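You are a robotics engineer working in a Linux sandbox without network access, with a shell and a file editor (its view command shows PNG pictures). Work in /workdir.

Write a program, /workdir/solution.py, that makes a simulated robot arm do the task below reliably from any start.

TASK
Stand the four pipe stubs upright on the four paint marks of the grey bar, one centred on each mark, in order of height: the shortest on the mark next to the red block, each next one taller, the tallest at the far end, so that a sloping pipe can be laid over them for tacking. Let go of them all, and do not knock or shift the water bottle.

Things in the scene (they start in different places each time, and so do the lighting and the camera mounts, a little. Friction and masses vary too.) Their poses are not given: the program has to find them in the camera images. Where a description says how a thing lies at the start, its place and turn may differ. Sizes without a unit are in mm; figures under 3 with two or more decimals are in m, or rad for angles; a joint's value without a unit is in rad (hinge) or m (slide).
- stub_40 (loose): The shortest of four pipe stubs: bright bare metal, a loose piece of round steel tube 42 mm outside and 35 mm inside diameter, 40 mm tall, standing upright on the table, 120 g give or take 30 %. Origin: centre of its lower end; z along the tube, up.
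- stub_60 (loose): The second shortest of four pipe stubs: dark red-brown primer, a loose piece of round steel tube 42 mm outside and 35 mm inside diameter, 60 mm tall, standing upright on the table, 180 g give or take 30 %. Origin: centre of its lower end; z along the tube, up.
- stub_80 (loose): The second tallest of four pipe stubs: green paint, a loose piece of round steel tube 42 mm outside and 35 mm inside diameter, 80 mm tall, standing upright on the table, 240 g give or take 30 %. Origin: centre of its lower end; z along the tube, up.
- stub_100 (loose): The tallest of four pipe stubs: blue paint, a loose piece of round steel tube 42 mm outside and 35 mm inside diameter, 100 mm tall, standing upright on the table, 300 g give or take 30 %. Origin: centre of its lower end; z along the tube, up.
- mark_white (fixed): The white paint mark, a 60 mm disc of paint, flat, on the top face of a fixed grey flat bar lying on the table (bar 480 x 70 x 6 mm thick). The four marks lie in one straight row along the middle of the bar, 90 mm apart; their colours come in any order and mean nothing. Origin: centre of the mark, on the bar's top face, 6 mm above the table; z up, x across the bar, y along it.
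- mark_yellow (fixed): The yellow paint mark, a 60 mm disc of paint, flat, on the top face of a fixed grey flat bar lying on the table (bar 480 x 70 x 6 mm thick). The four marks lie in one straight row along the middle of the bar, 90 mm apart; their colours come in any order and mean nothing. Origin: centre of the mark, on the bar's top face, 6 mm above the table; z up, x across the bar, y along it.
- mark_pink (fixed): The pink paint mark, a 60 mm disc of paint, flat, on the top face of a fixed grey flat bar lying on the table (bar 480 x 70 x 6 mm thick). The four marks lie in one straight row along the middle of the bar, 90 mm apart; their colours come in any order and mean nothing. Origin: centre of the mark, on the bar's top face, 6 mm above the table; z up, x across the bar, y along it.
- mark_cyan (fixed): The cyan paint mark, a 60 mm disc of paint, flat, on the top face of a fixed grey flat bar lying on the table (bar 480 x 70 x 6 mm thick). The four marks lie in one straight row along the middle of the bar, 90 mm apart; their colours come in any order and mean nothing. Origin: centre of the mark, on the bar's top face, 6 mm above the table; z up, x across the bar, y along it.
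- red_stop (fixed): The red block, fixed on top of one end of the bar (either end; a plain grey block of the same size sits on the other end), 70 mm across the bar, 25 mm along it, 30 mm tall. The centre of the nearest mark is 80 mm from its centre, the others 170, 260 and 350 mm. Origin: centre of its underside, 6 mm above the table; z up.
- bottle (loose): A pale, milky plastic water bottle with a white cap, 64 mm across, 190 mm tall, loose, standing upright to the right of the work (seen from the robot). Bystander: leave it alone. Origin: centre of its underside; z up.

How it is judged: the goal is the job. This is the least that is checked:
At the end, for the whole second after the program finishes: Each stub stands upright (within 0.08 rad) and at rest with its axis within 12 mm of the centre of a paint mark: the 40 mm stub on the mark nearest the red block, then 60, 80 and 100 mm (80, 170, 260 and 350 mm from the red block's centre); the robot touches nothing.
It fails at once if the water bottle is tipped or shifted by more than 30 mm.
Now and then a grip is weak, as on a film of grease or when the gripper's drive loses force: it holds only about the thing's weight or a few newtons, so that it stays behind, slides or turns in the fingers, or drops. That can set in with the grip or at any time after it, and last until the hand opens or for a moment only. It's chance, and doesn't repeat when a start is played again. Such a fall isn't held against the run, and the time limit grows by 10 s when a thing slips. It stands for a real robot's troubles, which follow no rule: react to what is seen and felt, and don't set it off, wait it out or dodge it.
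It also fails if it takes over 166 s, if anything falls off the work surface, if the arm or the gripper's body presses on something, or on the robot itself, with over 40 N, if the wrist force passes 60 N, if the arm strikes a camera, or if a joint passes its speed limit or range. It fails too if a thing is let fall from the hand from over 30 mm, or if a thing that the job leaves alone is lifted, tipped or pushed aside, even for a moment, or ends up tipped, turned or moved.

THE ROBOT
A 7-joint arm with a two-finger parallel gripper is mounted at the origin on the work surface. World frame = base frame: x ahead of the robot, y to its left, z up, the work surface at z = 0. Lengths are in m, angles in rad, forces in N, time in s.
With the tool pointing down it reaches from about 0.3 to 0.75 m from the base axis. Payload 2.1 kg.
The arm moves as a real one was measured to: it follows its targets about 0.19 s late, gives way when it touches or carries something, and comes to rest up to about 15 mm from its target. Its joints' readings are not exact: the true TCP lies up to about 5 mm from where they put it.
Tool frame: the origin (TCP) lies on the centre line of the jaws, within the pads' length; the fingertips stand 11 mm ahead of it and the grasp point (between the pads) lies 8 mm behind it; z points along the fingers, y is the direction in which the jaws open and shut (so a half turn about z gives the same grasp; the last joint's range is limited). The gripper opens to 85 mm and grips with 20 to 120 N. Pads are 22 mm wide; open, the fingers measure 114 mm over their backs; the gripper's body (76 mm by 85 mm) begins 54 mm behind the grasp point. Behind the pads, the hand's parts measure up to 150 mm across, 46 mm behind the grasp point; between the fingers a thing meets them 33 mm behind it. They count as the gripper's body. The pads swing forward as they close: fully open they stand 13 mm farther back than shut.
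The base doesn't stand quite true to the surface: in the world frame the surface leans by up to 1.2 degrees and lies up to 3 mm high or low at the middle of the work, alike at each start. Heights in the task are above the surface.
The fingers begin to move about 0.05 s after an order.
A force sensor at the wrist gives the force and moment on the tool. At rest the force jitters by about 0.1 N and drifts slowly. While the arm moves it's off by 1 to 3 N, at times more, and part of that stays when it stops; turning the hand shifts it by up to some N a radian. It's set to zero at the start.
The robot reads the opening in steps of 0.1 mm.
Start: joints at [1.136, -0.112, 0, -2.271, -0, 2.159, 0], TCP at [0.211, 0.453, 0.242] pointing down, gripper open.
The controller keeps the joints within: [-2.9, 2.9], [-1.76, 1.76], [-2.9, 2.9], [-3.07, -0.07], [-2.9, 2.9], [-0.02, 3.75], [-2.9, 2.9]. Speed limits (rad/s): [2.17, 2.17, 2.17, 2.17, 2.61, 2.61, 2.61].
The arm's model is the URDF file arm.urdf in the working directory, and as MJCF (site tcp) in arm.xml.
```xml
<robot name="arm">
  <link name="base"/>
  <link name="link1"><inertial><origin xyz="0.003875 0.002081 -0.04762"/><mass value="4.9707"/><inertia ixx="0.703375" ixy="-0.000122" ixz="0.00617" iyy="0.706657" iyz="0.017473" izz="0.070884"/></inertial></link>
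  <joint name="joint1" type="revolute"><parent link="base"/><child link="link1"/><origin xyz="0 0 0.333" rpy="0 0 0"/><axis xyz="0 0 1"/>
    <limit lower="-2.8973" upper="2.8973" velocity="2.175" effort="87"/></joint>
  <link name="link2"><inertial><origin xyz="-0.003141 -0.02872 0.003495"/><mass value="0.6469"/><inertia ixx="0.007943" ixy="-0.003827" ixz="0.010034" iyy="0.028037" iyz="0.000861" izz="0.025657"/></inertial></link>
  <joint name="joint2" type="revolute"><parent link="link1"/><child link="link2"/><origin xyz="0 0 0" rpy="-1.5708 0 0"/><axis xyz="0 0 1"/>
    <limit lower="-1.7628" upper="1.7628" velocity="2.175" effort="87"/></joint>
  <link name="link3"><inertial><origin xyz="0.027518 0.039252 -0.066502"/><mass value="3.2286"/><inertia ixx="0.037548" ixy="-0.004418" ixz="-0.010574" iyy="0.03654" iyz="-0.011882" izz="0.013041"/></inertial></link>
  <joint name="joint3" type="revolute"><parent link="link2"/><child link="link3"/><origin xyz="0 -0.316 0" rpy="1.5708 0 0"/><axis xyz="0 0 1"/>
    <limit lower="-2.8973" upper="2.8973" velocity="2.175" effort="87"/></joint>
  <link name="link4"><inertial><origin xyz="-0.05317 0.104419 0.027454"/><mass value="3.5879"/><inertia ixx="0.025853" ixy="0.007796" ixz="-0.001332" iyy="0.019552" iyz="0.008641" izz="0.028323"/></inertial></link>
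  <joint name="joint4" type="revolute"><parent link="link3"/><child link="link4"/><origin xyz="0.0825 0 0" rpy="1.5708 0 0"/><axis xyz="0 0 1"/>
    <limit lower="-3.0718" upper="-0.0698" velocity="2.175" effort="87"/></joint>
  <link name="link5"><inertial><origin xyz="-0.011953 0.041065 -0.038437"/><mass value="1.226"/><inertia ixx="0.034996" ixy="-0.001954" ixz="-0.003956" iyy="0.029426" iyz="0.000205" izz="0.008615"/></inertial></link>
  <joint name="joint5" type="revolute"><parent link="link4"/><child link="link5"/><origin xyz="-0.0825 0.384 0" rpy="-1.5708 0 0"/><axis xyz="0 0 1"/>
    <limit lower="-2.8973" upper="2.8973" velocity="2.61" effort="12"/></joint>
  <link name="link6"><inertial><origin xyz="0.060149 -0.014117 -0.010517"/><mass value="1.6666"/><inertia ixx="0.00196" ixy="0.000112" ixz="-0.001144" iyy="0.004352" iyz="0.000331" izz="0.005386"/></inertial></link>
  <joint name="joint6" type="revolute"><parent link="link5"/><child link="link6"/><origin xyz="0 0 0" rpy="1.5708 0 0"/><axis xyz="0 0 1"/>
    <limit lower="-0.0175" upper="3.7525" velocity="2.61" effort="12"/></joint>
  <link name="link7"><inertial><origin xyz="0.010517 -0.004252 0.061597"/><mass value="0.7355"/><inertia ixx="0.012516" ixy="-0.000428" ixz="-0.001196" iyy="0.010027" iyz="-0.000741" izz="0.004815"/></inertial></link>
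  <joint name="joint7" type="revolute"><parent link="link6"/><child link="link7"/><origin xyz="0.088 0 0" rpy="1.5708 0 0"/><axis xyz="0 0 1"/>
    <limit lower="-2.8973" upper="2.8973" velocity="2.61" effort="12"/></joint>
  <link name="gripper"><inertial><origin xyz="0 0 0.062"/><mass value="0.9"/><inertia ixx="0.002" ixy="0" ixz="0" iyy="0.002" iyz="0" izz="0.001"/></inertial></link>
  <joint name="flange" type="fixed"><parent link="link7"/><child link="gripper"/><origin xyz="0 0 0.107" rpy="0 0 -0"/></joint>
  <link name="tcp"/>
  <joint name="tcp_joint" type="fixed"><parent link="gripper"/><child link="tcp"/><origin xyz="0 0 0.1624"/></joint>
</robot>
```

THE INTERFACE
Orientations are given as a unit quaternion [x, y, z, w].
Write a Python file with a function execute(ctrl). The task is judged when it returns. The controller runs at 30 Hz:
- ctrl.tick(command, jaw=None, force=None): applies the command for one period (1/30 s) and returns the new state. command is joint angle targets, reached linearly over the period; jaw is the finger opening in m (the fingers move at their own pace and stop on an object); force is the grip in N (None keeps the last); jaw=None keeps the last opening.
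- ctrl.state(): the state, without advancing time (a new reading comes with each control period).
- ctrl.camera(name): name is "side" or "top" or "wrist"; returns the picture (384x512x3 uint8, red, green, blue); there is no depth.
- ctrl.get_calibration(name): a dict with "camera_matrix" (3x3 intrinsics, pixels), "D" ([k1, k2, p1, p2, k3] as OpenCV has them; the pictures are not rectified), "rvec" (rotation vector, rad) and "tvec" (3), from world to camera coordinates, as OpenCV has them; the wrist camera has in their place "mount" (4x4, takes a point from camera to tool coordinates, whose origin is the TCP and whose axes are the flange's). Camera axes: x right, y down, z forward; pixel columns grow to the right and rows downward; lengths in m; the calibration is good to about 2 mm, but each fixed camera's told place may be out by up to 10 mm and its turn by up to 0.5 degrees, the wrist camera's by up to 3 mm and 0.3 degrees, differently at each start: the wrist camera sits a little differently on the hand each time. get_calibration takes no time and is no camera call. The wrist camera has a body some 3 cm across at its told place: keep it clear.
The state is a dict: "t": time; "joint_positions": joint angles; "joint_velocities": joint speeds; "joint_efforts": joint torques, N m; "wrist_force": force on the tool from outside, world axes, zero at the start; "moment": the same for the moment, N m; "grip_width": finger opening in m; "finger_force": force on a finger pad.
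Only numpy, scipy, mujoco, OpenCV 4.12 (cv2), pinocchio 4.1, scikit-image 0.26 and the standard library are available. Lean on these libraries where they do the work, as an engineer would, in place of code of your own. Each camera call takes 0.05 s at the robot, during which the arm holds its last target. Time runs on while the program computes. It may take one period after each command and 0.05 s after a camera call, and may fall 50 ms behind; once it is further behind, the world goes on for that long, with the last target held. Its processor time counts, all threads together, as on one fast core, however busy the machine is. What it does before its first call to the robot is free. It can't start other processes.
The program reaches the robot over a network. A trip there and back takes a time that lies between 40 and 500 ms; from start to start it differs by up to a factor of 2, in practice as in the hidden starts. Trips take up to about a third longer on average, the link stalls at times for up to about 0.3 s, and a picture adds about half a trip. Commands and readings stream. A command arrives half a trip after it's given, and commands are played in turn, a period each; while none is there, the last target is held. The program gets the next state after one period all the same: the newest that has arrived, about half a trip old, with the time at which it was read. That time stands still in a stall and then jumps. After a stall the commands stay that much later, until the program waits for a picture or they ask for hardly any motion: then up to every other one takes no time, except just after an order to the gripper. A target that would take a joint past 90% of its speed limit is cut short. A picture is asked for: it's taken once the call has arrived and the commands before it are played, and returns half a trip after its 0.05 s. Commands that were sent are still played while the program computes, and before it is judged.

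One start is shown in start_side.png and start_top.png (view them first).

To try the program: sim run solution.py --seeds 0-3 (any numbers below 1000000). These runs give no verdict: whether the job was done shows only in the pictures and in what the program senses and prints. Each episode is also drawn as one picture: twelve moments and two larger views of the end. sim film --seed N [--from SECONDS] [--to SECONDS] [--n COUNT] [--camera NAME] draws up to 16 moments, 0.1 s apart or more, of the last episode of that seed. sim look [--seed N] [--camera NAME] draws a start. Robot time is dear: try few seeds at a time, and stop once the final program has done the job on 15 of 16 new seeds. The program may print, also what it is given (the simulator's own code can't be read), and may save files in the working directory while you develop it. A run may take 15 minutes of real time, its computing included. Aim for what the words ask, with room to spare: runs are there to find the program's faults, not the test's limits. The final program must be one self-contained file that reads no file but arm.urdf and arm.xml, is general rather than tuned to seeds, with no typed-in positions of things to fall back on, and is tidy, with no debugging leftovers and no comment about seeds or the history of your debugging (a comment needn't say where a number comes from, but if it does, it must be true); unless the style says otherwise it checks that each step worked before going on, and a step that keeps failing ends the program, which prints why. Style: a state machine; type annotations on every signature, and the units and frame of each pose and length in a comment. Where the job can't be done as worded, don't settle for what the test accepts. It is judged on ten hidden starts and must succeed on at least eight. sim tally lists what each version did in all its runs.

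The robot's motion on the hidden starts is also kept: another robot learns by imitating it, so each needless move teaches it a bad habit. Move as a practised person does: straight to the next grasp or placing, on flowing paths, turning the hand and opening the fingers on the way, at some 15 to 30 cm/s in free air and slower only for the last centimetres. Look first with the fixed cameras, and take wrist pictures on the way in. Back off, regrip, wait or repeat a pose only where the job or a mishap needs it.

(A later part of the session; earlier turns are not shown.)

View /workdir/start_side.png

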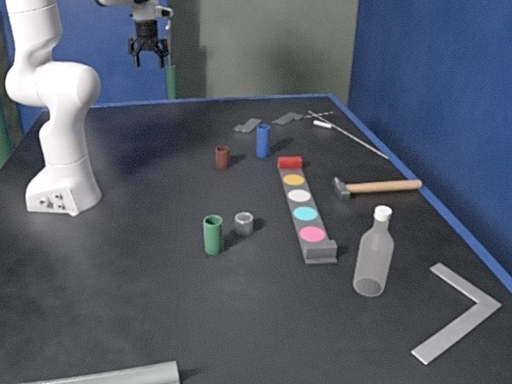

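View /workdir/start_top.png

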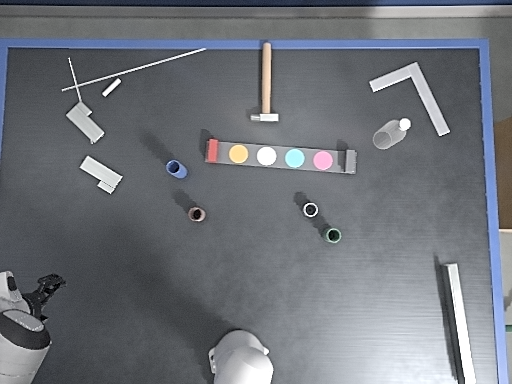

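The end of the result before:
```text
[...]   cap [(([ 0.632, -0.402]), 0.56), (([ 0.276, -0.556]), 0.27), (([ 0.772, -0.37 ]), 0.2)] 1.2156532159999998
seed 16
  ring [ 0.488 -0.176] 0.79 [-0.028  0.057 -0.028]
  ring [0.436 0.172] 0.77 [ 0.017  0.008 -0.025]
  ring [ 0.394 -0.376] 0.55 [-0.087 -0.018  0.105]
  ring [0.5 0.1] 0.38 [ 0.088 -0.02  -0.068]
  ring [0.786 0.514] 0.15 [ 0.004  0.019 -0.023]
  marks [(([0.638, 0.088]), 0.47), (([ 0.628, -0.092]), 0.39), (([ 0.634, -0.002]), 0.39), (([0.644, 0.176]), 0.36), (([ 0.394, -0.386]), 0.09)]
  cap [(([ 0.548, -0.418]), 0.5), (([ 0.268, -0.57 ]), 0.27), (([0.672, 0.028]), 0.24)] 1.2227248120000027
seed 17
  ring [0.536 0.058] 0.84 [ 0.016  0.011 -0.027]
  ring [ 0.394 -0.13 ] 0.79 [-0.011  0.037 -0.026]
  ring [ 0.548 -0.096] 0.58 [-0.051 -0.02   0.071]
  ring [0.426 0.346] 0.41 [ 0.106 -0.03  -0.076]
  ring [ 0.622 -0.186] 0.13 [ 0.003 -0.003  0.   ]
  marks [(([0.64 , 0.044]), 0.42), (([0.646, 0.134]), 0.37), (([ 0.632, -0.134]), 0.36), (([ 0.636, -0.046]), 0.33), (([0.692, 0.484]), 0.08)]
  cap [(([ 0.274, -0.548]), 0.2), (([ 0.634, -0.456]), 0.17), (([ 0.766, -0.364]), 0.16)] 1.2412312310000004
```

```bash
cd /workdir; cat > exp1.py <<'E'
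import pickle, numpy as np, mujoco, cv2
from scipy.spatial.transform import Rotation as Rot
m=mujoco.MjModel.from_xml_path('arm.xml');dd=mujoco.MjData(m)
def fk(q):
    dd.qpos[:]=q;mujoco.mj_kinematics(m,dd);T=np.eye(4);T[:3,:3]=dd.site_xmat[0].reshape(3,3);T[:3,3]=dd.site_xpos[0];return T
def jac(q):
    fk(q);mujoco.mj_comPos(m,dd);J=np.zeros((6,7));mujoco.mj_jacSite(m,dd,J[:3],J[3:],0);return J
def down(y): return np.array([[np.cos(y),np.sin(y),0],[np.sin(y),-np.cos(y),0],[0,0,-1]])
def ik(p,R,q):
    q=q.copy()
    for _ in range(3):
        T=fk(q);J=jac(q);e=np.r_[p-T[:3,3],cv2.Rodrigues(R@T[:3,:3].T)[0].ravel()]
        q+=np.linalg.solve(np.vstack([J,np.eye(7)[2]]),np.r_[e,-q[2]])
    return q
def execute(ctrl):
    log=[];pics=[]
    S={'q':np.array([1.136, -0.112, 0, -2.271, -0, 2.159, 0])};T=fk(S['q']);S['p']=T[:3,3];S['y']=1.136
    def tick(q,**k):
        s=ctrl.tick(q,**k);log.append((q.copy(),s,k));return s
    def move(p,y,dur):
        p=np.array(p);n=int(dur*30)
        for i in range(1,n+1):
            u=i/n;u=u**3*(10-15*u+6*u*u)
            S['q']=ik(S['p']+(p-S['p'])*u,down(S['y']+(y-S['y'])*u),S['q']);tick(S['q'])
        S['p']=p;S['y']=y
    def wait(d,**k):
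        for i in range(int(d*30)): s=tick(S['q'],**k)
        print('err mm',((fk(s['joint_positions'])[:3,3]-S['p'])*1e3).round(1),(s['joint_positions']-S['q']).round(4),s['wrist_force'].round(1),s['grip_width'],s['finger_force'])
    def pic():
        a=ctrl.state();im=ctrl.camera('wrist');pics.append((im,a,ctrl.state(),len(log)))
    for (x,y,h,mx,my) in [(.45,.184,.04,.634,.168),(.456,.048,.08,.666,-.01),(.57,-.026,.1,.682,-.098),(.31,-.258,.06,.65,.078)]:
        move([x,y,.17],0,2.2);pic();wait(.8);pic()
        move([x,y,h+.045],0,1.);pic();wait(.8);pic()
    move([.456,.048,.14],0,2.)
    wait(.5);pic()
    e=fk(ctrl.state()['joint_positions'])[:3,3]-S['p']
    move([.456-e[0],.048-e[1],.06],0,1.2);wait(.6);pic();wait(1,jaw=0.0,force=60);pic()
    move([.456,.048,.13],0,1.);wait(.6);pic()
    move([.62,.06,.13],0,1.5);wait(.6);pic()
    move([.65,.078,.1],0,1.);wait(.6);pic()
    for i in range(90):
        S['p']=S['p']-[0,0,.0006];S['q']=ik(S['p'],down(0),S['q']);s=tick(S['q'])
        if s['wrist_force'][2]>6:break
    wait(.5);wait(.7,jaw=.07);pic()
    move([.65,.078,.15],0,1.);wait(.5);pic()
    pickle.dump((log,pics,ctrl.get_calibration('wrist')),open('/workdir/data/exp1.pkl','wb'))
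E
sim run exp1.py --seeds 0; python3 -c "
import pickle,cv2,numpy as np
l,p,c=pickle.load(open('data/exp1.pkl','rb'))
ims=[p[i][0] for i in (1,3,7,11,15,17,18,19,20,21,22,23)]
cv2.imwrite('z.png',np.vstack([np.hstack(ims[i:i+3]) for i in (0,3,6,9)])[...,::-1])
import matplotlib
"
```

View /workdir/z.png

```text
seed 0: ran (44.93 s)
  peaks (forces smoothed over 0.04 s; joint_speed as a share of its limit): {'wrist_N': 1.2, 'joint_speed': 0.37}
  printed:
    err mm [-7.2 -3.8 -2.5] [ 0.0046 -0.0086 -0.0063 -0.0139  0.     -0.0101 -0.0126] [ 0.3 -0.2 -0.5] 0.08539999999999999 0.0
    err mm [-4.3 -2.8 -3.4] [ 0.0046  0.0045 -0.0063 -0.0001 -0.     -0.0142 -0.0125] [-0.1 -0.1 -0.2] 0.08539999999999999 0.0
    err mm [ 5.4  2.5 -7.1] [ 0.0101  0.0269 -0.0063  0.0078  0.      0.0234  0.0169] [ 0.3 -0.4 -0. ] 0.08539999999999999 0.0
    err mm [-4.2  1.3 -1.8] [ 0.0101  0.0027 -0.0063  0.0025  0.     -0.0177  0.0169] [ 0.3 -0.4 -0.7] 0.08539999999999999 0.0
    err mm [-2.7  2.  -3.9] [ 0.0098 -0.0091 -0.0063 -0.0274 -0.      0.0309  0.0167] [-0.1 -0.3 -0.2] 0.08539999999999999 0.0
    err mm [-6.7  2.1 -2. ] [ 0.0098 -0.005  -0.0063 -0.009   0.     -0.0126  0.0167] [ 0.1 -0.5 -0. ] 0.08539999999999999 0.0
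    err mm [ 2.4  0.7 -5.3] [ 0.0104  0.0246 -0.0063  0.0115  0.     -0.0006  0.0172] [ 0.3  0.  -0.1] 0.08539999999999999 0.0
    err mm [-2.7  4.6 -1.9] [ 0.0104  0.0001 -0.0063 -0.0014  0.     -0.0157  0.0171] [ 0.  -0.1 -0.1] 0.08539999999999999 0.0
    err mm [-2.4 -2.3 -3.6] [-0.0077 -0.0064  0.0034 -0.0233  0.      0.0302 -0.0147] [ 0.3 -0.6 -0.3] 0.08539999999999999 0.0
    err mm [-5.5 -3.9  0.4] [-0.0108 -0.0081  0.0034 -0.0053  0.     -0.0186 -0.0161] [ 0.1 -0.6 -0.4] 0.08539999999999999 0.0
    err mm [-5.5 -3.9 -0.4] [-0.0108 -0.006   0.0034 -0.0053  0.     -0.0168 -0.016 ] [ 0.2 -0.3 -0.1] 0.0 0.0
    err mm [ 2.7 -1.1 -6.2] [-0.0064  0.017   0.0034 -0.002   0.      0.0265 -0.0117] [ 0.2  0.1 -0.2] 0.0 0.0
    err mm [-3.   2.  -3.9] [ 0.001  -0.008   0.0025 -0.0272  0.      0.031  -0.0033] [ 0.3 -0.   0.3] 0.0 0.0
    err mm [-3.5 -2.5 -3.4] [-0.0057 -0.0089  0.0025 -0.0267  0.      0.0248 -0.0139] [-0.  -0.1  0.4] 0.0 0.0
    err mm [-8.9 -3.  -1. ] [-0.0057 -0.0119  0.0025 -0.0195  0.     -0.0103 -0.0138] [ 0.2  0.2 -0. ] 0.0 0.0
    err mm [-8.4 -3.  -0.7] [-0.0057 -0.0117  0.0025 -0.0184  0.     -0.0102 -0.0138] [-0.1  0.3  0.3] 0.06649999999999999 0.0
    err mm [ 2.4 -1.8 -4. ] [-0.0058  0.0042  0.0025 -0.0075  0.      0.0231 -0.0138] [ 0.2 -0.  -0.3] 0.06999999999999999 0.0
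seed 0 drawn, picture: /workdir/pics/film_19_0.png
1 run
Traceback (most recent call last):
  File "<string>", line 6, in <module>
    import matplotlib
ModuleNotFoundError: No module named 'matplotlib'
```

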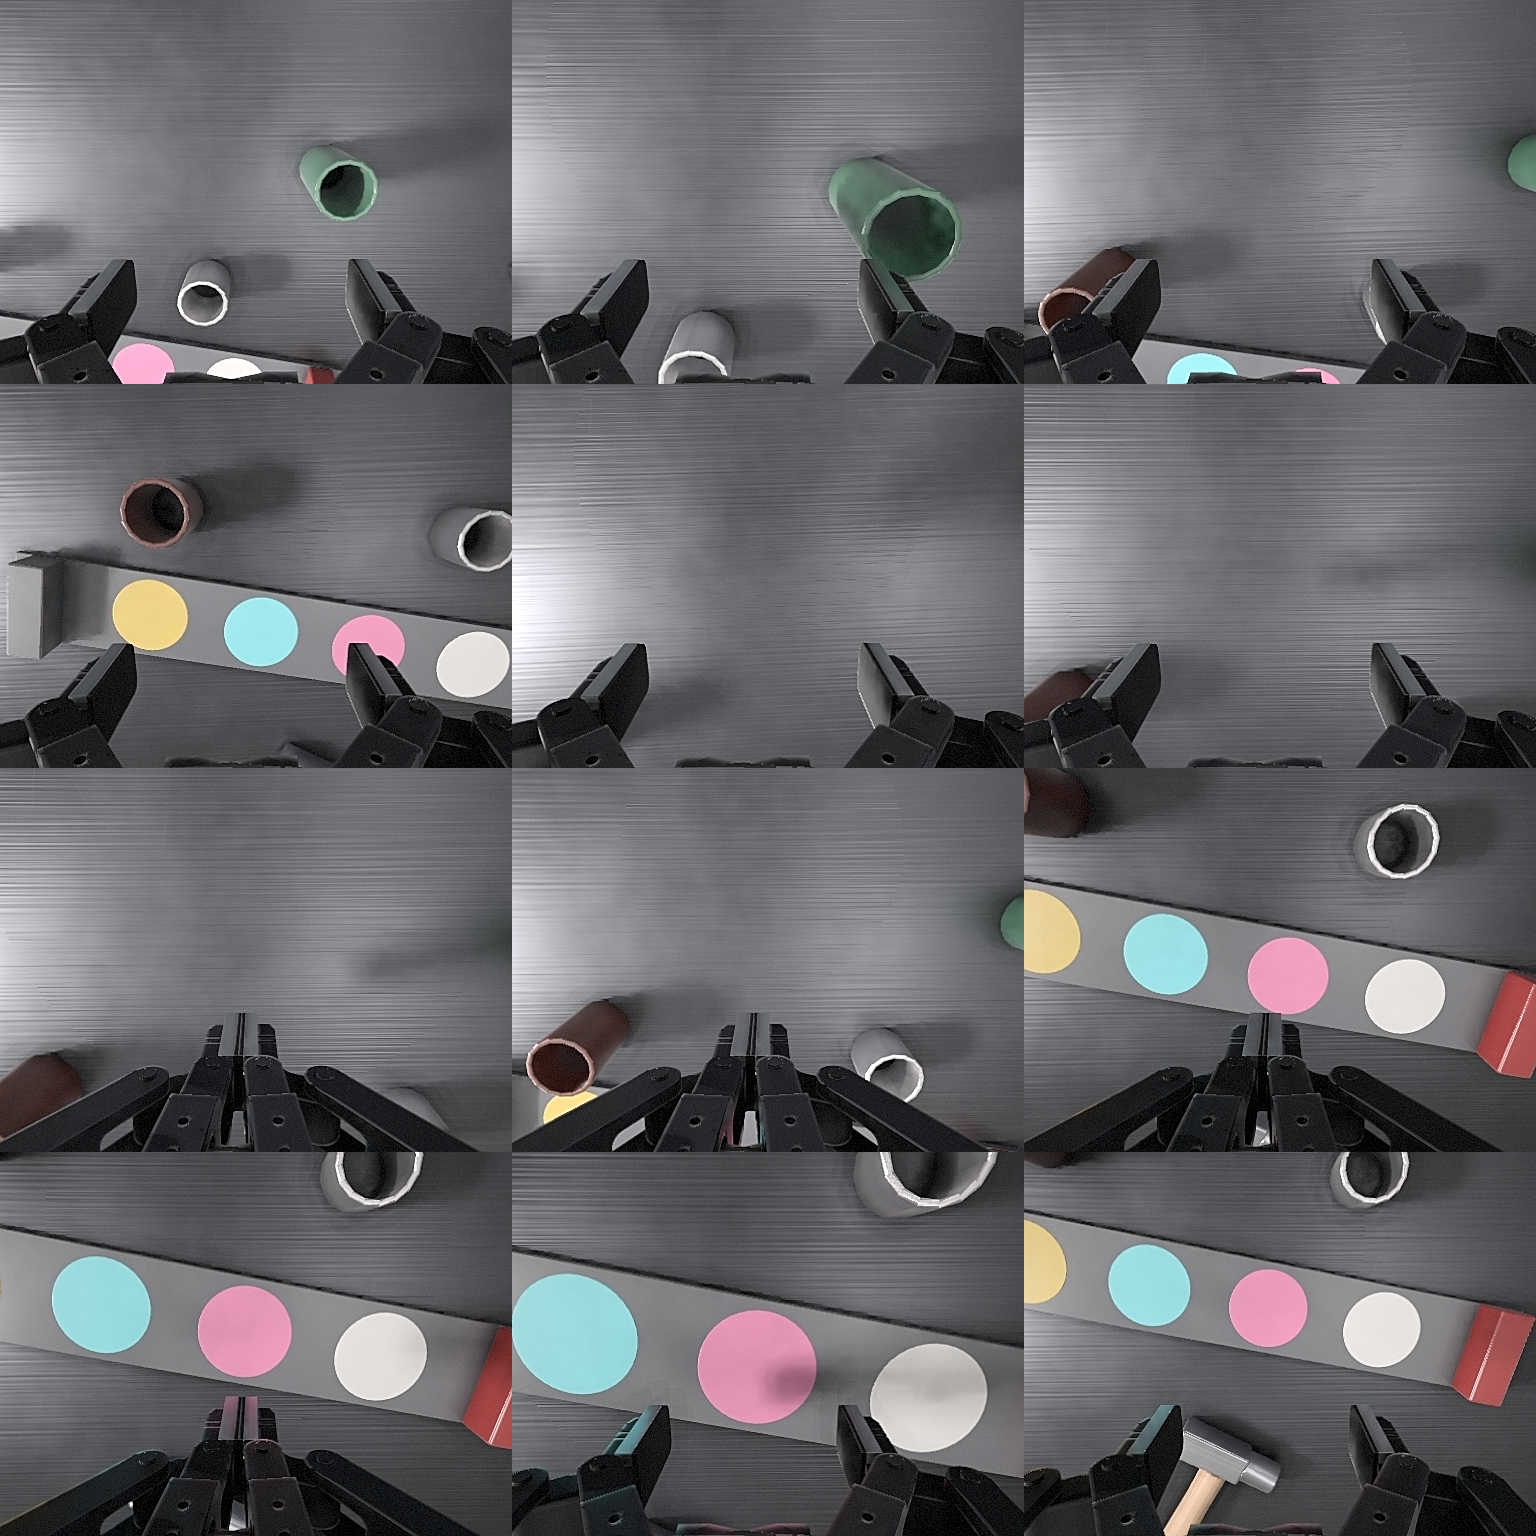

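```bash
cd /workdir; cat > fit.py <<'E'
import pickle,numpy as np,mujoco
from exp1 import *
np.set_printoptions(precision=3,suppress=True,linewidth=170)
l,p,c=pickle.load(open('data/exp1.pkl','rb'))
t=np.array([s['t'] for _,s,_ in l]);Q=np.array([s['joint_positions'] for _,s,_ in l]);V=np.array([s['joint_velocities'] for _,s,_ in l]);E=np.array([s['joint_efforts'] for _,s,_ in l]);C=np.array([q for q,_,_ in l])
print(np.diff(t)[:130]);print([(round(a['t'],2),round(b['t']-a['t'],3),round(t[min(n,len(t)-1)]-b['t'],3)) for _,a,b,n in p])
for i in range(0,100,2): print(i,t[i].round(3),C[i,[0,1,3,6]],Q[i,[0,1,3,6]],V[i,[0,1,3,6]])
def bias(q,v):
    dd.qpos[:]=q;dd.qvel[:]=v;mujoco.mj_forward(m,dd);return dd.qfrc_bias.copy()
G=np.array([bias(q,v) for q,v in zip(Q,V)])
Kq=np.diag([40,30,50,25,35,25,10.]);Kx=np.diag([750,750,750,15,15,15.])
# at rest
for _,a,b,n in p[1::2][:9]:
    i=n-1;J=jac(Q[i]);print(E[i]-G[i],(Kq+J.T@Kx@J)@(C[i]-Q[i]))
for i in range(1000,1030): print(t[i].round(2),l[i][1]['grip_width'],l[i][2]) if l[i][2] else 0
print([(round(s['t'],2),round(s['grip_width'],4)) for q,s,k in l if k])
E
python3 fit.py
```

```text
[0.    0.008 0.042 0.033 0.025 0.033 0.033 0.042 0.025 0.025 0.    0.075 0.025 0.05  0.033 0.025 0.033 0.033 0.033 0.033 0.033 0.042 0.033 0.033 0.025 0.042 0.025 0.042
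 0.025 0.042 0.025 0.042 0.033 0.017 0.05  0.017 0.05  0.017 0.05  0.025 0.042 0.033 0.025 0.042 0.033 0.025 0.042 0.025 0.042 0.017 0.05  0.033 0.033 0.033 0.033 0.033
 0.033 0.025 0.042 0.033 0.033 0.033 0.033 0.017 0.05  0.375 0.033 0.033 0.025 0.042 0.033 0.025 0.033 0.033 0.042 0.033 0.033 0.033 0.025 0.042 0.033 0.033 0.033 0.033
 0.033 0.033 0.033 0.033 0.017 0.375 0.025 0.042 0.033 0.017 0.05  0.033 0.025 0.042 0.033 0.033 0.025 0.042 0.033 0.025 0.042 0.033 0.033 0.025 0.042 0.033 0.033 0.025
 0.033 0.042 0.033 0.025 0.042 0.017 0.033 0.367 0.033 0.033 0.017 0.05  0.025 0.042 0.033 0.033 0.025 0.033]
[(2.12, 0.342, np.float64(0.033)), (3.24, 0.342, np.float64(0.033)), (4.57, 0.333, np.float64(0.033)), (5.7, 0.342, np.float64(0.025)), (8.24, 0.308, np.float64(0.033)), (9.35, 0.325, np.float64(0.033)), (10.66, 0.358, np.float64(0.033)), (11.82, 0.308, np.float64(0.05)), (14.34, 0.333, np.float64(0.042)), (15.48, 0.325, np.float64(0.033)), (16.8, 0.342, np.float64(0.033)), (17.94, 0.317, np.float64(0.025)), (20.46, 0.342, np.float64(0.033)), (21.61, 0.325, np.float64(0.025)), (22.93, 0.317, np.float64(0.033)), (24.06, 0.508, np.float64(0.025)), (26.92, 0.517, np.float64(0.042)), (29.24, 0.325, np.float64(0.033)), (30.57, 0.317, np.float64(0.025)), (32.49, 0.325, np.float64(0.033)), (34.92, 0.333, np.float64(0.033)), (36.85, 0.325, np.float64(0.033)), (41.38, 0.317, np.float64(0.05)), (43.2, 0.342, np.float64(-0.342))]
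0 0.0 [ 1.136 -0.112 -2.271  0.   ] [ 1.136 -0.111 -2.274  0.   ] [-0.003 -0.001 -0.     0.   ]
2 0.008 [ 1.135 -0.112 -2.272  0.   ] [ 1.136 -0.111 -2.274  0.   ] [-0.001 -0.     0.002 -0.   ]
4 0.083 [ 1.133 -0.113 -2.273  0.002] [ 1.136 -0.111 -2.274 -0.   ] [-0.001  0.     0.     0.001]
6 0.142 [ 1.129 -0.115 -2.277  0.005] [ 1.136 -0.111 -2.274 -0.   ] [ 0.001  0.     0.    -0.001]
8 0.217 [ 1.122 -0.119 -2.283  0.01 ] [ 1.136 -0.111 -2.274  0.   ] [-0.     0.003  0.    -0.001]
10 0.267 [ 1.112 -0.123 -2.291  0.017] [ 1.136 -0.111 -2.274 -0.   ] [ 0.     0.001 -0.001  0.001]
12 0.342 [ 1.099 -0.13  -2.302  0.026] [ 1.136 -0.111 -2.274 -0.   ] [-0.001  0.002  0.001 -0.   ]
14 0.417 [ 1.081 -0.137 -2.315  0.037] [ 1.135 -0.111 -2.274 -0.   ] [-0.022 -0.001 -0.01  -0.001]
16 0.475 [ 1.06  -0.145 -2.33   0.051] [ 1.133 -0.111 -2.275  0.   ] [-0.048  0.    -0.02   0.008]
18 0.542 [ 1.035 -0.154 -2.347  0.066] [ 1.129 -0.111 -2.277  0.001] [-0.08  -0.    -0.031  0.033]
20 0.608 [ 1.005 -0.162 -2.364  0.083] [ 1.122 -0.111 -2.279  0.005] [-0.124  0.001 -0.048  0.077]
22 0.683 [ 0.972 -0.171 -2.382  0.101] [ 1.111 -0.111 -2.284  0.012] [-0.186 -0.001 -0.071  0.117]
24 0.75 [ 0.936 -0.177 -2.399  0.12 ] [ 1.097 -0.111 -2.29   0.021] [-0.246 -0.016 -0.108  0.148]
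26 0.817 [ 0.897 -0.183 -2.416  0.14 ] [ 1.079 -0.113 -2.299  0.032] [-0.308 -0.043 -0.155  0.174]
28 0.883 [ 0.855 -0.185 -2.43   0.159] [ 1.056 -0.117 -2.31   0.044] [-0.369 -0.073 -0.195  0.198]
30 0.95 [ 0.812 -0.186 -2.442  0.18 ] [ 1.029 -0.122 -2.324  0.058] [-0.428 -0.093 -0.227  0.22 ]
32 1.017 [ 0.768 -0.183 -2.451  0.2  ] [ 0.999 -0.129 -2.34   0.073] [-0.486 -0.104 -0.249  0.236]
34 1.067 [ 0.723 -0.178 -2.457  0.219] [ 0.974 -0.134 -2.353  0.085] [-0.526 -0.106 -0.256  0.249]
36 1.133 [ 0.679 -0.17  -2.46   0.239] [ 0.937 -0.141 -2.37   0.102] [-0.572 -0.099 -0.255  0.261]
38 1.2 [ 0.637 -0.16  -2.46   0.258] [ 0.898 -0.147 -2.387  0.12 ] [-0.61  -0.081 -0.244  0.266]
40 1.275 [ 0.597 -0.147 -2.458  0.277] [ 0.851 -0.152 -2.404  0.14 ] [-0.646 -0.046 -0.213  0.277]
42 1.35 [ 0.559 -0.134 -2.453  0.295] [ 0.802 -0.154 -2.419  0.161] [-0.665 -0.006 -0.178  0.279]
44 1.417 [ 0.525 -0.12  -2.447  0.312] [ 0.757 -0.154 -2.43   0.18 ] [-0.669  0.003 -0.151  0.279]
46 1.475 [ 0.495 -0.106 -2.44   0.327] [ 0.718 -0.154 -2.438  0.196] [-0.668  0.    -0.136  0.277]
48 1.542 [ 0.468 -0.092 -2.432  0.341] [ 0.674 -0.154 -2.446  0.215] [-0.649  0.019 -0.098  0.277]
50 1.6 [ 0.446 -0.08  -2.425  0.354] [ 0.637 -0.151 -2.451  0.231] [-0.625  0.053 -0.057  0.274]
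52 1.683 [ 0.428 -0.07  -2.418  0.364] [ 0.587 -0.145 -2.453  0.253] [-0.573  0.112  0.003  0.265]
54 1.75 [ 0.413 -0.061 -2.412  0.373] [ 0.551 -0.136 -2.453  0.271] [-0.525  0.138 -0.001  0.255]
56 1.817 [ 0.403 -0.054 -2.407  0.379] [ 0.518 -0.126 -2.453  0.288] [-0.469  0.152  0.005  0.242]
58 1.875 [ 0.395 -0.05  -2.404  0.384] [ 0.492 -0.117 -2.452  0.301] [-0.417  0.164  0.025  0.228]
60 1.95 [ 0.391 -0.047 -2.402  0.386] [ 0.463 -0.105 -2.449  0.317] [-0.348  0.171  0.062  0.202]
62 2.017 [ 0.389 -0.045 -2.401  0.388] [ 0.442 -0.094 -2.444  0.33 ] [-0.283  0.162  0.087  0.179]
64 2.067 [ 0.388 -0.045 -2.401  0.388] [ 0.429 -0.086 -2.439  0.339] [-0.239  0.154  0.095  0.158]
66 2.492 [ 0.388 -0.045 -2.401  0.388] [ 0.393 -0.054 -2.415  0.373] [-0.     0.005  0.01   0.022]
68 2.558 [ 0.388 -0.045 -2.401  0.388] [ 0.393 -0.054 -2.415  0.374] [-0.001 -0.001  0.001  0.012]
70 2.625 [ 0.388 -0.045 -2.401  0.388] [ 0.393 -0.054 -2.415  0.375] [0.001 0.002 0.002 0.004]
72 2.683 [ 0.388 -0.045 -2.401  0.388] [ 0.393 -0.054 -2.415  0.375] [-0.001  0.    -0.001  0.002]
74 2.75 [ 0.388 -0.045 -2.401  0.388] [ 0.393 -0.054 -2.415  0.375] [ 0.002  0.002 -0.001  0.001]
76 2.825 [ 0.388 -0.045 -2.401  0.388] [ 0.393 -0.054 -2.415  0.375] [ 0.001 -0.002  0.     0.001]
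78 2.892 [ 0.388 -0.045 -2.401  0.388] [ 0.393 -0.054 -2.415  0.376] [0.001 0.001 0.    0.002]
80 2.958 [ 0.388 -0.045 -2.401  0.388] [ 0.393 -0.054 -2.415  0.376] [-0.001  0.002  0.002  0.002]
82 3.025 [ 0.388 -0.045 -2.401  0.388] [ 0.393 -0.054 -2.415  0.376] [-0.002 -0.001  0.     0.001]
84 3.092 [ 0.388 -0.045 -2.401  0.388] [ 0.393 -0.054 -2.415  0.376] [ 0.002 -0.002  0.001 -0.001]
86 3.158 [ 0.388 -0.045 -2.401  0.388] [ 0.393 -0.054 -2.415  0.376] [0.    0.003 0.001 0.   ]
88 3.225 [ 0.388 -0.045 -2.401  0.388] [ 0.393 -0.054 -2.415  0.376] [ 0.003  0.001  0.    -0.002]
90 3.617 [ 0.388 -0.045 -2.401  0.388] [ 0.393 -0.054 -2.415  0.376] [-0.001 -0.    -0.001 -0.   ]
92 3.683 [ 0.388 -0.044 -2.401  0.388] [ 0.393 -0.054 -2.415  0.376] [ 0.001  0.001 -0.     0.   ]
94 3.733 [ 0.388 -0.04  -2.403  0.388] [ 0.393 -0.054 -2.415  0.376] [ 0.001  0.     0.001 -0.   ]
96 3.817 [ 0.388 -0.032 -2.407  0.388] [ 0.393 -0.054 -2.415  0.376] [-0.002 -0.001  0.002 -0.002]
98 3.883 [ 0.388 -0.02  -2.412  0.388] [ 0.393 -0.054 -2.415  0.376] [ 0.001  0.001 -0.001 -0.001]
[-0.064 -0.559  0.433  1.566  0.106  0.757  0.332] [-0.079 -1.871  0.417  4.29   0.183  2.28   0.289]
[-0.032 -1.202  0.453  0.901  0.118  0.779  0.33 ] [ 0.013 -2.589  0.535  3.28   0.199  1.874  0.288]
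[-0.447 -2.162  0.273  0.108 -0.162 -0.668 -0.332] [-0.847 -2.523 -0.103 -0.102 -0.313 -1.295 -0.365]
[-0.461 -0.795  0.258  0.461 -0.173  0.768 -0.328] [-0.805 -1.576 -0.08   2.296 -0.283  1.637 -0.365]
[-0.583 -0.554  0.122  1.597 -0.143 -0.679 -0.33 ] [-0.995 -1.524 -0.32   2.737 -0.317 -0.117 -0.363]
[-0.604 -0.72   0.098  1.172 -0.139  0.758 -0.329] [-0.966 -1.901 -0.299  3.54  -0.305  2.068 -0.363]
[-0.598 -1.891  0.122  0.154 -0.17   0.194 -0.331] [-0.838 -2.382 -0.019  1.029 -0.341  0.275 -0.364]
[-0.601 -0.69   0.127  0.745 -0.163  0.755 -0.335] [-0.778 -1.677 -0.001  2.875 -0.269  1.789 -0.365]
[ 0.981 -0.521  0.381  0.823  0.052  0.778  0.32 ] [ 1.411 -1.049  0.89   2.791  0.229  1.863  0.29 ]
40.74 0.0 {'jaw': 0.07}
40.78 0.0 {'jaw': 0.07}
40.81 0.0 {'jaw': 0.07}
40.84 0.0 {'jaw': 0.07}
40.88 0.0 {'jaw': 0.07}
40.91 0.0 {'jaw': 0.07}
40.94 0.0023799999999999997 {'jaw': 0.07}
40.98 0.00714 {'jaw': 0.07}
41.01 0.012039999999999999 {'jaw': 0.07}
41.04 0.017079999999999998 {'jaw': 0.07}
41.08 0.02198 {'jaw': 0.07}
41.11 0.02702 {'jaw': 0.07}
41.12 0.029539999999999997 {'jaw': 0.07}
41.18 0.03696 {'jaw': 0.07}
41.2 0.04074 {'jaw': 0.07}
41.22 0.04452 {'jaw': 0.07}
41.28 0.05193999999999999 {'jaw': 0.07}
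41.3 0.05558 {'jaw': 0.07}
41.33 0.06047999999999999 {'jaw': 0.07}
41.38 0.06649999999999999 {'jaw': 0.07}
[(29.6, 0.0854), (29.62, 0.0854), (29.67, 0.0854), (29.7, 0.0854), (29.73, 0.0854), (29.77, 0.0854), (29.79, 0.0854), (29.83, 0.082), (29.87, 0.0777), (29.89, 0.0743), (29.93, 0.0686), (29.97, 0.0638), (29.99, 0.0602), (30.03, 0.054), (30.07, 0.049), (30.1, 0.044), (30.13, 0.0388), (30.15, 0.0361), (30.15, 0.0361), (30.15, 0.0361), (30.15, 0.0361), (30.15, 0.0361), (30.33, 0.0071), (30.36, 0.0034), (30.39, 0.0004), (30.43, 0.0), (30.46, 0.0), (30.49, 0.0), (30.53, 0.0), (30.57, 0.0), (40.7, 0.0), (40.74, 0.0), (40.77, 0.0), (40.81, 0.0), (40.84, 0.0), (40.88, 0.0), (40.91, 0.0), (40.94, 0.0024), (40.98, 0.0071), (41.01, 0.012), (41.04, 0.0171), (41.08, 0.022), (41.11, 0.027), (41.12, 0.0295), (41.17, 0.037), (41.2, 0.0407), (41.23, 0.0445), (41.27, 0.0519), (41.3, 0.0556), (41.33, 0.0605), (41.38, 0.0665)]
```

```bash
cd /workdir; cat > fit.py <<'E'
import pickle,numpy as np,mujoco
from exp1 import *
np.set_printoptions(precision=3,suppress=True,linewidth=170)
l,p,c=pickle.load(open('data/exp1.pkl','rb'))
t=np.array([s['t'] for _,s,_ in l]);Q=np.array([s['joint_positions'] for _,s,_ in l]);V=np.array([s['joint_velocities'] for _,s,_ in l]);E=np.array([s['joint_efforts'] for _,s,_ in l]);C=np.array([q for q,_,_ in l])
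def bias(q,v):
    dd.qpos[:]=q;dd.qvel[:]=v;mujoco.mj_forward(m,dd);return dd.qfrc_bias.copy()
G=np.array([bias(q,v*0) for q,v in zip(Q,V)])
def Jat(q,off):
    J=jac(q);r=fk(q)[:3,2]*off;J[:3]+=np.cross(J[3:].T,r).T;return J
ok=np.ones(len(t),bool)
for _,a,b,n in p: ok[n:n+8]=False
for off in (0,-.1624):
 Js=[Jat(q,off) for q in Q]
 for lag in (5,6,6.5,7,7.5,8):
  Cl=np.array([np.interp(np.arange(len(t))-lag,np.arange(len(t)),C[:,j]) for j in range(7)]).T
  A=[];B=[]
  for i in np.flatnonzero(ok):
    e=Cl[i]-Q[i];J=Js[i];v=V[i];Jl=J[:3].T@J[:3];Ja=J[3:].T@J[3:]
    A.append(np.c_[np.diag(e),Jl@e,Ja@e,np.diag(-v),-Jl@v,-Ja@v,np.eye(7)]);B.append(E[i]-G[i])
  A=np.vstack(A);B=np.concatenate(B);x=np.linalg.lstsq(A,B,rcond=None)[0];print(off,lag,np.std(A@x-B).round(3),x[:9].round(1),x[9:18].round(1),x[18:])
for j in range(7):
  for sg in(1,-1):
    k=(sg*V[:,j]>.015)&(sg*V[:,j]<.08);k2=sg*V[:,j]>.15
    print(j,sg,k.sum(),(E-G)[k,j].mean().round(2),(E-G)[k,j].std().round(2),(E-G)[k2,j].mean().round(2))
E
python3 fit.py 2>/dev/null
```

```text
0 5 0.245 [ 35.7  31.1  26.8  14.  417.6  23.7  16.3 128.6   0.4] [ 7.8  6.2 -9.5  3.6 -7.3  4.   3.2 21.2  0.4] [ 0.138 -0.633  0.145  0.397  0.016  0.058  0.039]
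0 6 0.208 [ 44.1  36.4  30.2  17.2 385.5  25.9  17.8 160.4   1.1] [  8.3   7.1 -10.4   4.1  -7.6   4.1   3.   22.8   0.6] [ 0.135 -0.535  0.13   0.291  0.014  0.028  0.035]
0 6.5 0.196 [ 48.   39.   31.7  18.7 369.2  26.5  18.2 176.5   1.7] [  8.3   7.4 -11.2   4.3  -7.7   3.9   2.8  22.8   0.6] [ 0.133 -0.483  0.122  0.237  0.013  0.012  0.034]
0 7 0.191 [ 51.8  41.6  33.1  19.9 349.5  26.8  18.4 192.9   2.3] [  8.1   7.6 -12.6   4.3  -7.8   3.6   2.6  22.4   0.7] [ 0.13  -0.43   0.113  0.183  0.012 -0.007  0.033]
0 7.5 0.195 [ 54.6  43.7  34.1  20.8 336.1  26.9  18.4 205.9   3. ] [  7.6   7.6 -14.2   4.2  -7.9   3.2   2.3  21.    0.8] [ 0.126 -0.385  0.106  0.14   0.01  -0.023  0.033]
0 8 0.211 [ 57.   45.3  34.7  21.4 323.5  26.7  18.2 215.9   3.7] [  7.    7.4 -16.6   4.   -7.9   2.8   2.   18.8   0.8] [ 0.122 -0.348  0.1    0.107  0.009 -0.036  0.033]
-0.1624 5 0.243 [ 32.1  24.7  24.7  17.9 305.   22.9  14.9 148.5   3.3] [ 7.1  5.1  2.6  4.6 -4.4  3.7  2.9 24.6  1.2] [ 0.133 -0.662  0.156  0.427  0.003  0.114  0.043]
-0.1624 6 0.201 [ 39.9  27.6  27.1  21.9 261.3  24.9  15.4 193.7   5.6] [ 7.6  5.7  2.9  5.3 -4.8  3.7  2.6 27.9  1.6] [ 0.127 -0.551  0.141  0.306  0.002  0.086  0.041]
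-0.1624 6.5 0.184 [ 43.4  28.8  28.3  23.7 238.4  25.4  15.1 219.1   7. ] [ 7.5  6.   2.6  5.5 -5.   3.5  2.3 28.9  1.8] [ 0.123 -0.489  0.133  0.24   0.002  0.068  0.041]
-0.1624 7 0.172 [ 47.1  29.9  29.5  25.3 213.5  25.4  14.6 247.6   8.8] [ 7.4  6.2  1.4  5.5 -5.1  3.2  2.  29.5  2. ] [ 0.118 -0.42   0.123  0.168  0.001  0.046  0.042]
-0.1624 7.5 0.172 [ 49.8  30.8  30.6  26.3 195.   25.2  13.8 272.6  10.4] [ 7.   6.2 -0.2  5.4 -5.2  2.8  1.7 28.8  2.1] [ 0.112 -0.357  0.113  0.106  0.001  0.025  0.042]
-0.1624 8 0.184 [ 52.4  31.4  31.4  26.9 179.9  24.8  13.  295.3  12. ] [ 6.5  6.2 -3.1  5.1 -5.2  2.3  1.4 27.   2.1] [ 0.106 -0.299  0.103  0.051  0.     0.004  0.044]
0 1 19 0.9 0.46 0.68
0 -1 33 -0.79 0.34 -0.4
1 1 165 -0.32 0.41 -0.18
1 -1 37 -2.41 0.98 -2.37
2 1 8 1.34 0.17 nan
2 -1 0 nan nan nan
3 1 75 1.58 0.49 1.36
3 -1 72 -0.05 0.27 0.1
4 1 0 nan nan nan
4 -1 0 nan nan nan
5 1 114 0.76 0.03 0.75
5 -1 42 -0.7 0.04 -0.7
6 1 20 0.33 0.02 0.31
6 -1 26 -0.33 0.01 -0.33
```

```bash
cd /workdir; cat > fit2.py <<'E'
exec(open('fit.py').read().split("for off in")[0])
from scipy.ndimage import gaussian_filter1d as gf
Js=[Jat(q,-.1624) for q in Q]
Kq=np.diag([40,30,50,25,35,25,10.]);Kd=np.diag([4,6,5,5,3,2,1.])
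# smooth time base
seg=[0]+[n for *_,n in p if n<len(t)]+[len(t)]
def mass(q):
    bias(q,q*0);M=np.zeros((7,7));mujoco.mj_fullM(m,M,dd.qM) if hasattr(dd,'qM') else 0;return M
try: mass(Q[0])
except Exception as e: print(e, mujoco.__version__)
best=None
for kx in (300,400,500,750):
 for lag in (.17,.2,.22,.24,.26):
  Cl=np.zeros_like(C)
  for a,b in zip(seg[:-1],seg[1:]):
    if b<=a: continue
    i=np.arange(b-a);tc=i/30+np.median(t[a:b]-i/30)+lag
    Cl[a:b]=np.array([np.interp(t[a:b],tc,C[a:b,j]) for j in range(7)]).T
  Kx=np.diag([kx]*3+[15]*3);Dx=np.diag([37]*3+[2]*3)
  tau=np.array([(Kq+J.T@Kx@J)@(c-q)-(Kd+J.T@Dx@J)@v for J,c,q,v in zip(Js,Cl,Q,V)])
  r=(E-G-tau)[ok];print(kx,lag,r.std(0),r.mean(0))
  if best is None or r.std(0).sum()<best[0]:best=(r.std(0).sum(),tau)
tau=best[1]
import pinocchio as pin
pm=pin.buildModelFromUrdf('arm.urdf');pd=pm.createData()
A=np.gradient(gf(V,1.5,axis=0),axis=0)*30
arm=np.array([.187,.0886,.0942,.119,.0706,.0382,.0348])
I=np.array([pin.rnea(pm,pd,q,v,a)-pin.rnea(pm,pd,q,v*0,a*0)+arm*a for q,v,a in zip(Q,V,A)])
for j in range(7):
  k=(abs(V[:,j])>.02)&ok
  if k.sum()<8: continue
  X=np.c_[np.sign(V[k,j]),V[k,j],np.ones(k.sum()),np.sign(V[k,j])*(abs(G[k,j])-abs(G[k,j]).mean())]
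  x=np.linalg.lstsq(X,(tau-I)[k,j],rcond=None)[0];print(j,x,np.std(X@x-(tau-I)[k,j]).round(3),abs(G[k,j]).mean())
E
python3 fit2.py
```

```text
mj_fullM(): incompatible function arguments. The following argument types are supported:
    1. (m: mujoco._structs.MjModel, d: mujoco._structs.MjData, dst: typing.Annotated[numpy.typing.NDArray[numpy.float64], "[m, n]", "flags.writeable", "flags.c_contiguous"]) -> None

Invoked with: <mujoco._structs.MjModel object at 0x7f3f6ab825f0>, array([[0., 0., 0., 0., 0., 0., 0.],
       [0., 0., 0., 0., 0., 0., 0.],
       [0., 0., 0., 0., 0., 0., 0.],
       [0., 0., 0., 0., 0., 0., 0.],
       [0., 0., 0., 0., 0., 0., 0.],
       [0., 0., 0., 0., 0., 0., 0.],
       [0., 0., 0., 0., 0., 0., 0.]]), array([ 1.438,  1.946, -0.023,  1.338, -0.021,  1.193,  1.207, -0.014, -0.907, -0.012,  0.103,  0.025,  0.006, -0.015,  0.01 ,  0.105, -0.001,  0.19 ,  0.001, -0.13 ,
        0.001,  0.041, -0.001,  0.002, -0.   , -0.01 ,  0.001, -0.01 ]) 3.10.0
300 0.17 [1.86  0.728 0.937 0.731 0.125 0.233 0.363] [ 0.51  -0.319  0.332 -0.032 -0.036 -0.025 -0.029]
300 0.2 [1.221 0.427 0.546 0.419 0.093 0.185 0.259] [ 0.363 -0.302  0.224 -0.006 -0.031 -0.019 -0.01 ]
300 0.22 [0.802 0.262 0.318 0.232 0.071 0.156 0.19 ] [ 0.265 -0.29   0.154  0.012 -0.028 -0.015  0.002]
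300 0.24 [0.406 0.222 0.231 0.161 0.05  0.133 0.122] [ 0.169 -0.279  0.084  0.029 -0.024 -0.012  0.015]
300 0.26 [0.238 0.352 0.392 0.303 0.031 0.116 0.053] [ 0.073 -0.268  0.014  0.046 -0.021 -0.008  0.027]
400 0.17 [2.691 1.268 1.737 1.257 0.1   0.169 0.363] [ 0.684 -0.146  0.509 -0.255 -0.023 -0.084 -0.029]
400 0.2 [1.926 0.886 1.209 0.867 0.071 0.117 0.259] [ 0.507 -0.128  0.372 -0.223 -0.02  -0.077 -0.01 ]
400 0.22 [1.418 0.633 0.86  0.609 0.052 0.083 0.19 ] [ 0.39  -0.116  0.282 -0.203 -0.018 -0.072  0.002]
400 0.24 [0.913 0.393 0.515 0.356 0.032 0.051 0.122] [ 0.274 -0.105  0.192 -0.183 -0.015 -0.067  0.015]
400 0.26 [0.419 0.207 0.198 0.144 0.014 0.031 0.053] [ 0.159 -0.093  0.103 -0.163 -0.013 -0.063  0.027]
500 0.17 [3.533 1.848 2.565 1.809 0.086 0.229 0.363] [ 0.857  0.028  0.687 -0.477 -0.01  -0.144 -0.029]
500 0.2 [2.647 1.4   1.917 1.352 0.06  0.178 0.259] [ 0.651  0.046  0.52  -0.441 -0.009 -0.134 -0.01 ]
500 0.22 [2.057 1.102 1.486 1.048 0.044 0.147 0.19 ] [ 0.515  0.058  0.41  -0.418 -0.008 -0.128  0.002]
500 0.24 [1.469 0.809 1.058 0.748 0.028 0.119 0.122] [ 0.38   0.07   0.3   -0.394 -0.007 -0.123  0.015]
500 0.26 [0.885 0.529 0.633 0.458 0.019 0.098 0.053] [ 0.245  0.081  0.192 -0.371 -0.005 -0.117  0.027]
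750 0.17 [5.652 3.336 4.659 3.216 0.117 0.574 0.363] [ 1.292  0.461  1.132 -1.033  0.023 -0.292 -0.029]
750 0.2 [4.465 2.724 3.714 2.59  0.096 0.497 0.259] [ 1.012  0.481  0.89  -0.985  0.02  -0.278 -0.01 ]
750 0.22 [3.676 2.314 3.086 2.172 0.085 0.447 0.19 ] [ 0.826  0.493  0.73  -0.954  0.018 -0.27   0.002]
750 0.24 [2.889 1.907 2.462 1.758 0.076 0.399 0.122] [ 0.643  0.506  0.572 -0.924  0.016 -0.261  0.015]
750 0.26 [2.107 1.505 1.841 1.349 0.069 0.353 0.053] [ 0.461  0.517  0.414 -0.893  0.014 -0.253  0.027]
0 [ 0.633  1.672 -0.025  0.   ] 0.244 0.0
1 [ 0.938  1.087 -1.194 -0.002] 0.421 31.786206914717333
3 [0.758 0.051 0.939 0.032] 0.197 20.15654660466258
5 [0.732 0.095 0.127 0.572] 0.041 2.4626423060250753
6 [ 0.371  0.103 -0.006 17.954] 0.038 0.0005417607912830576
```

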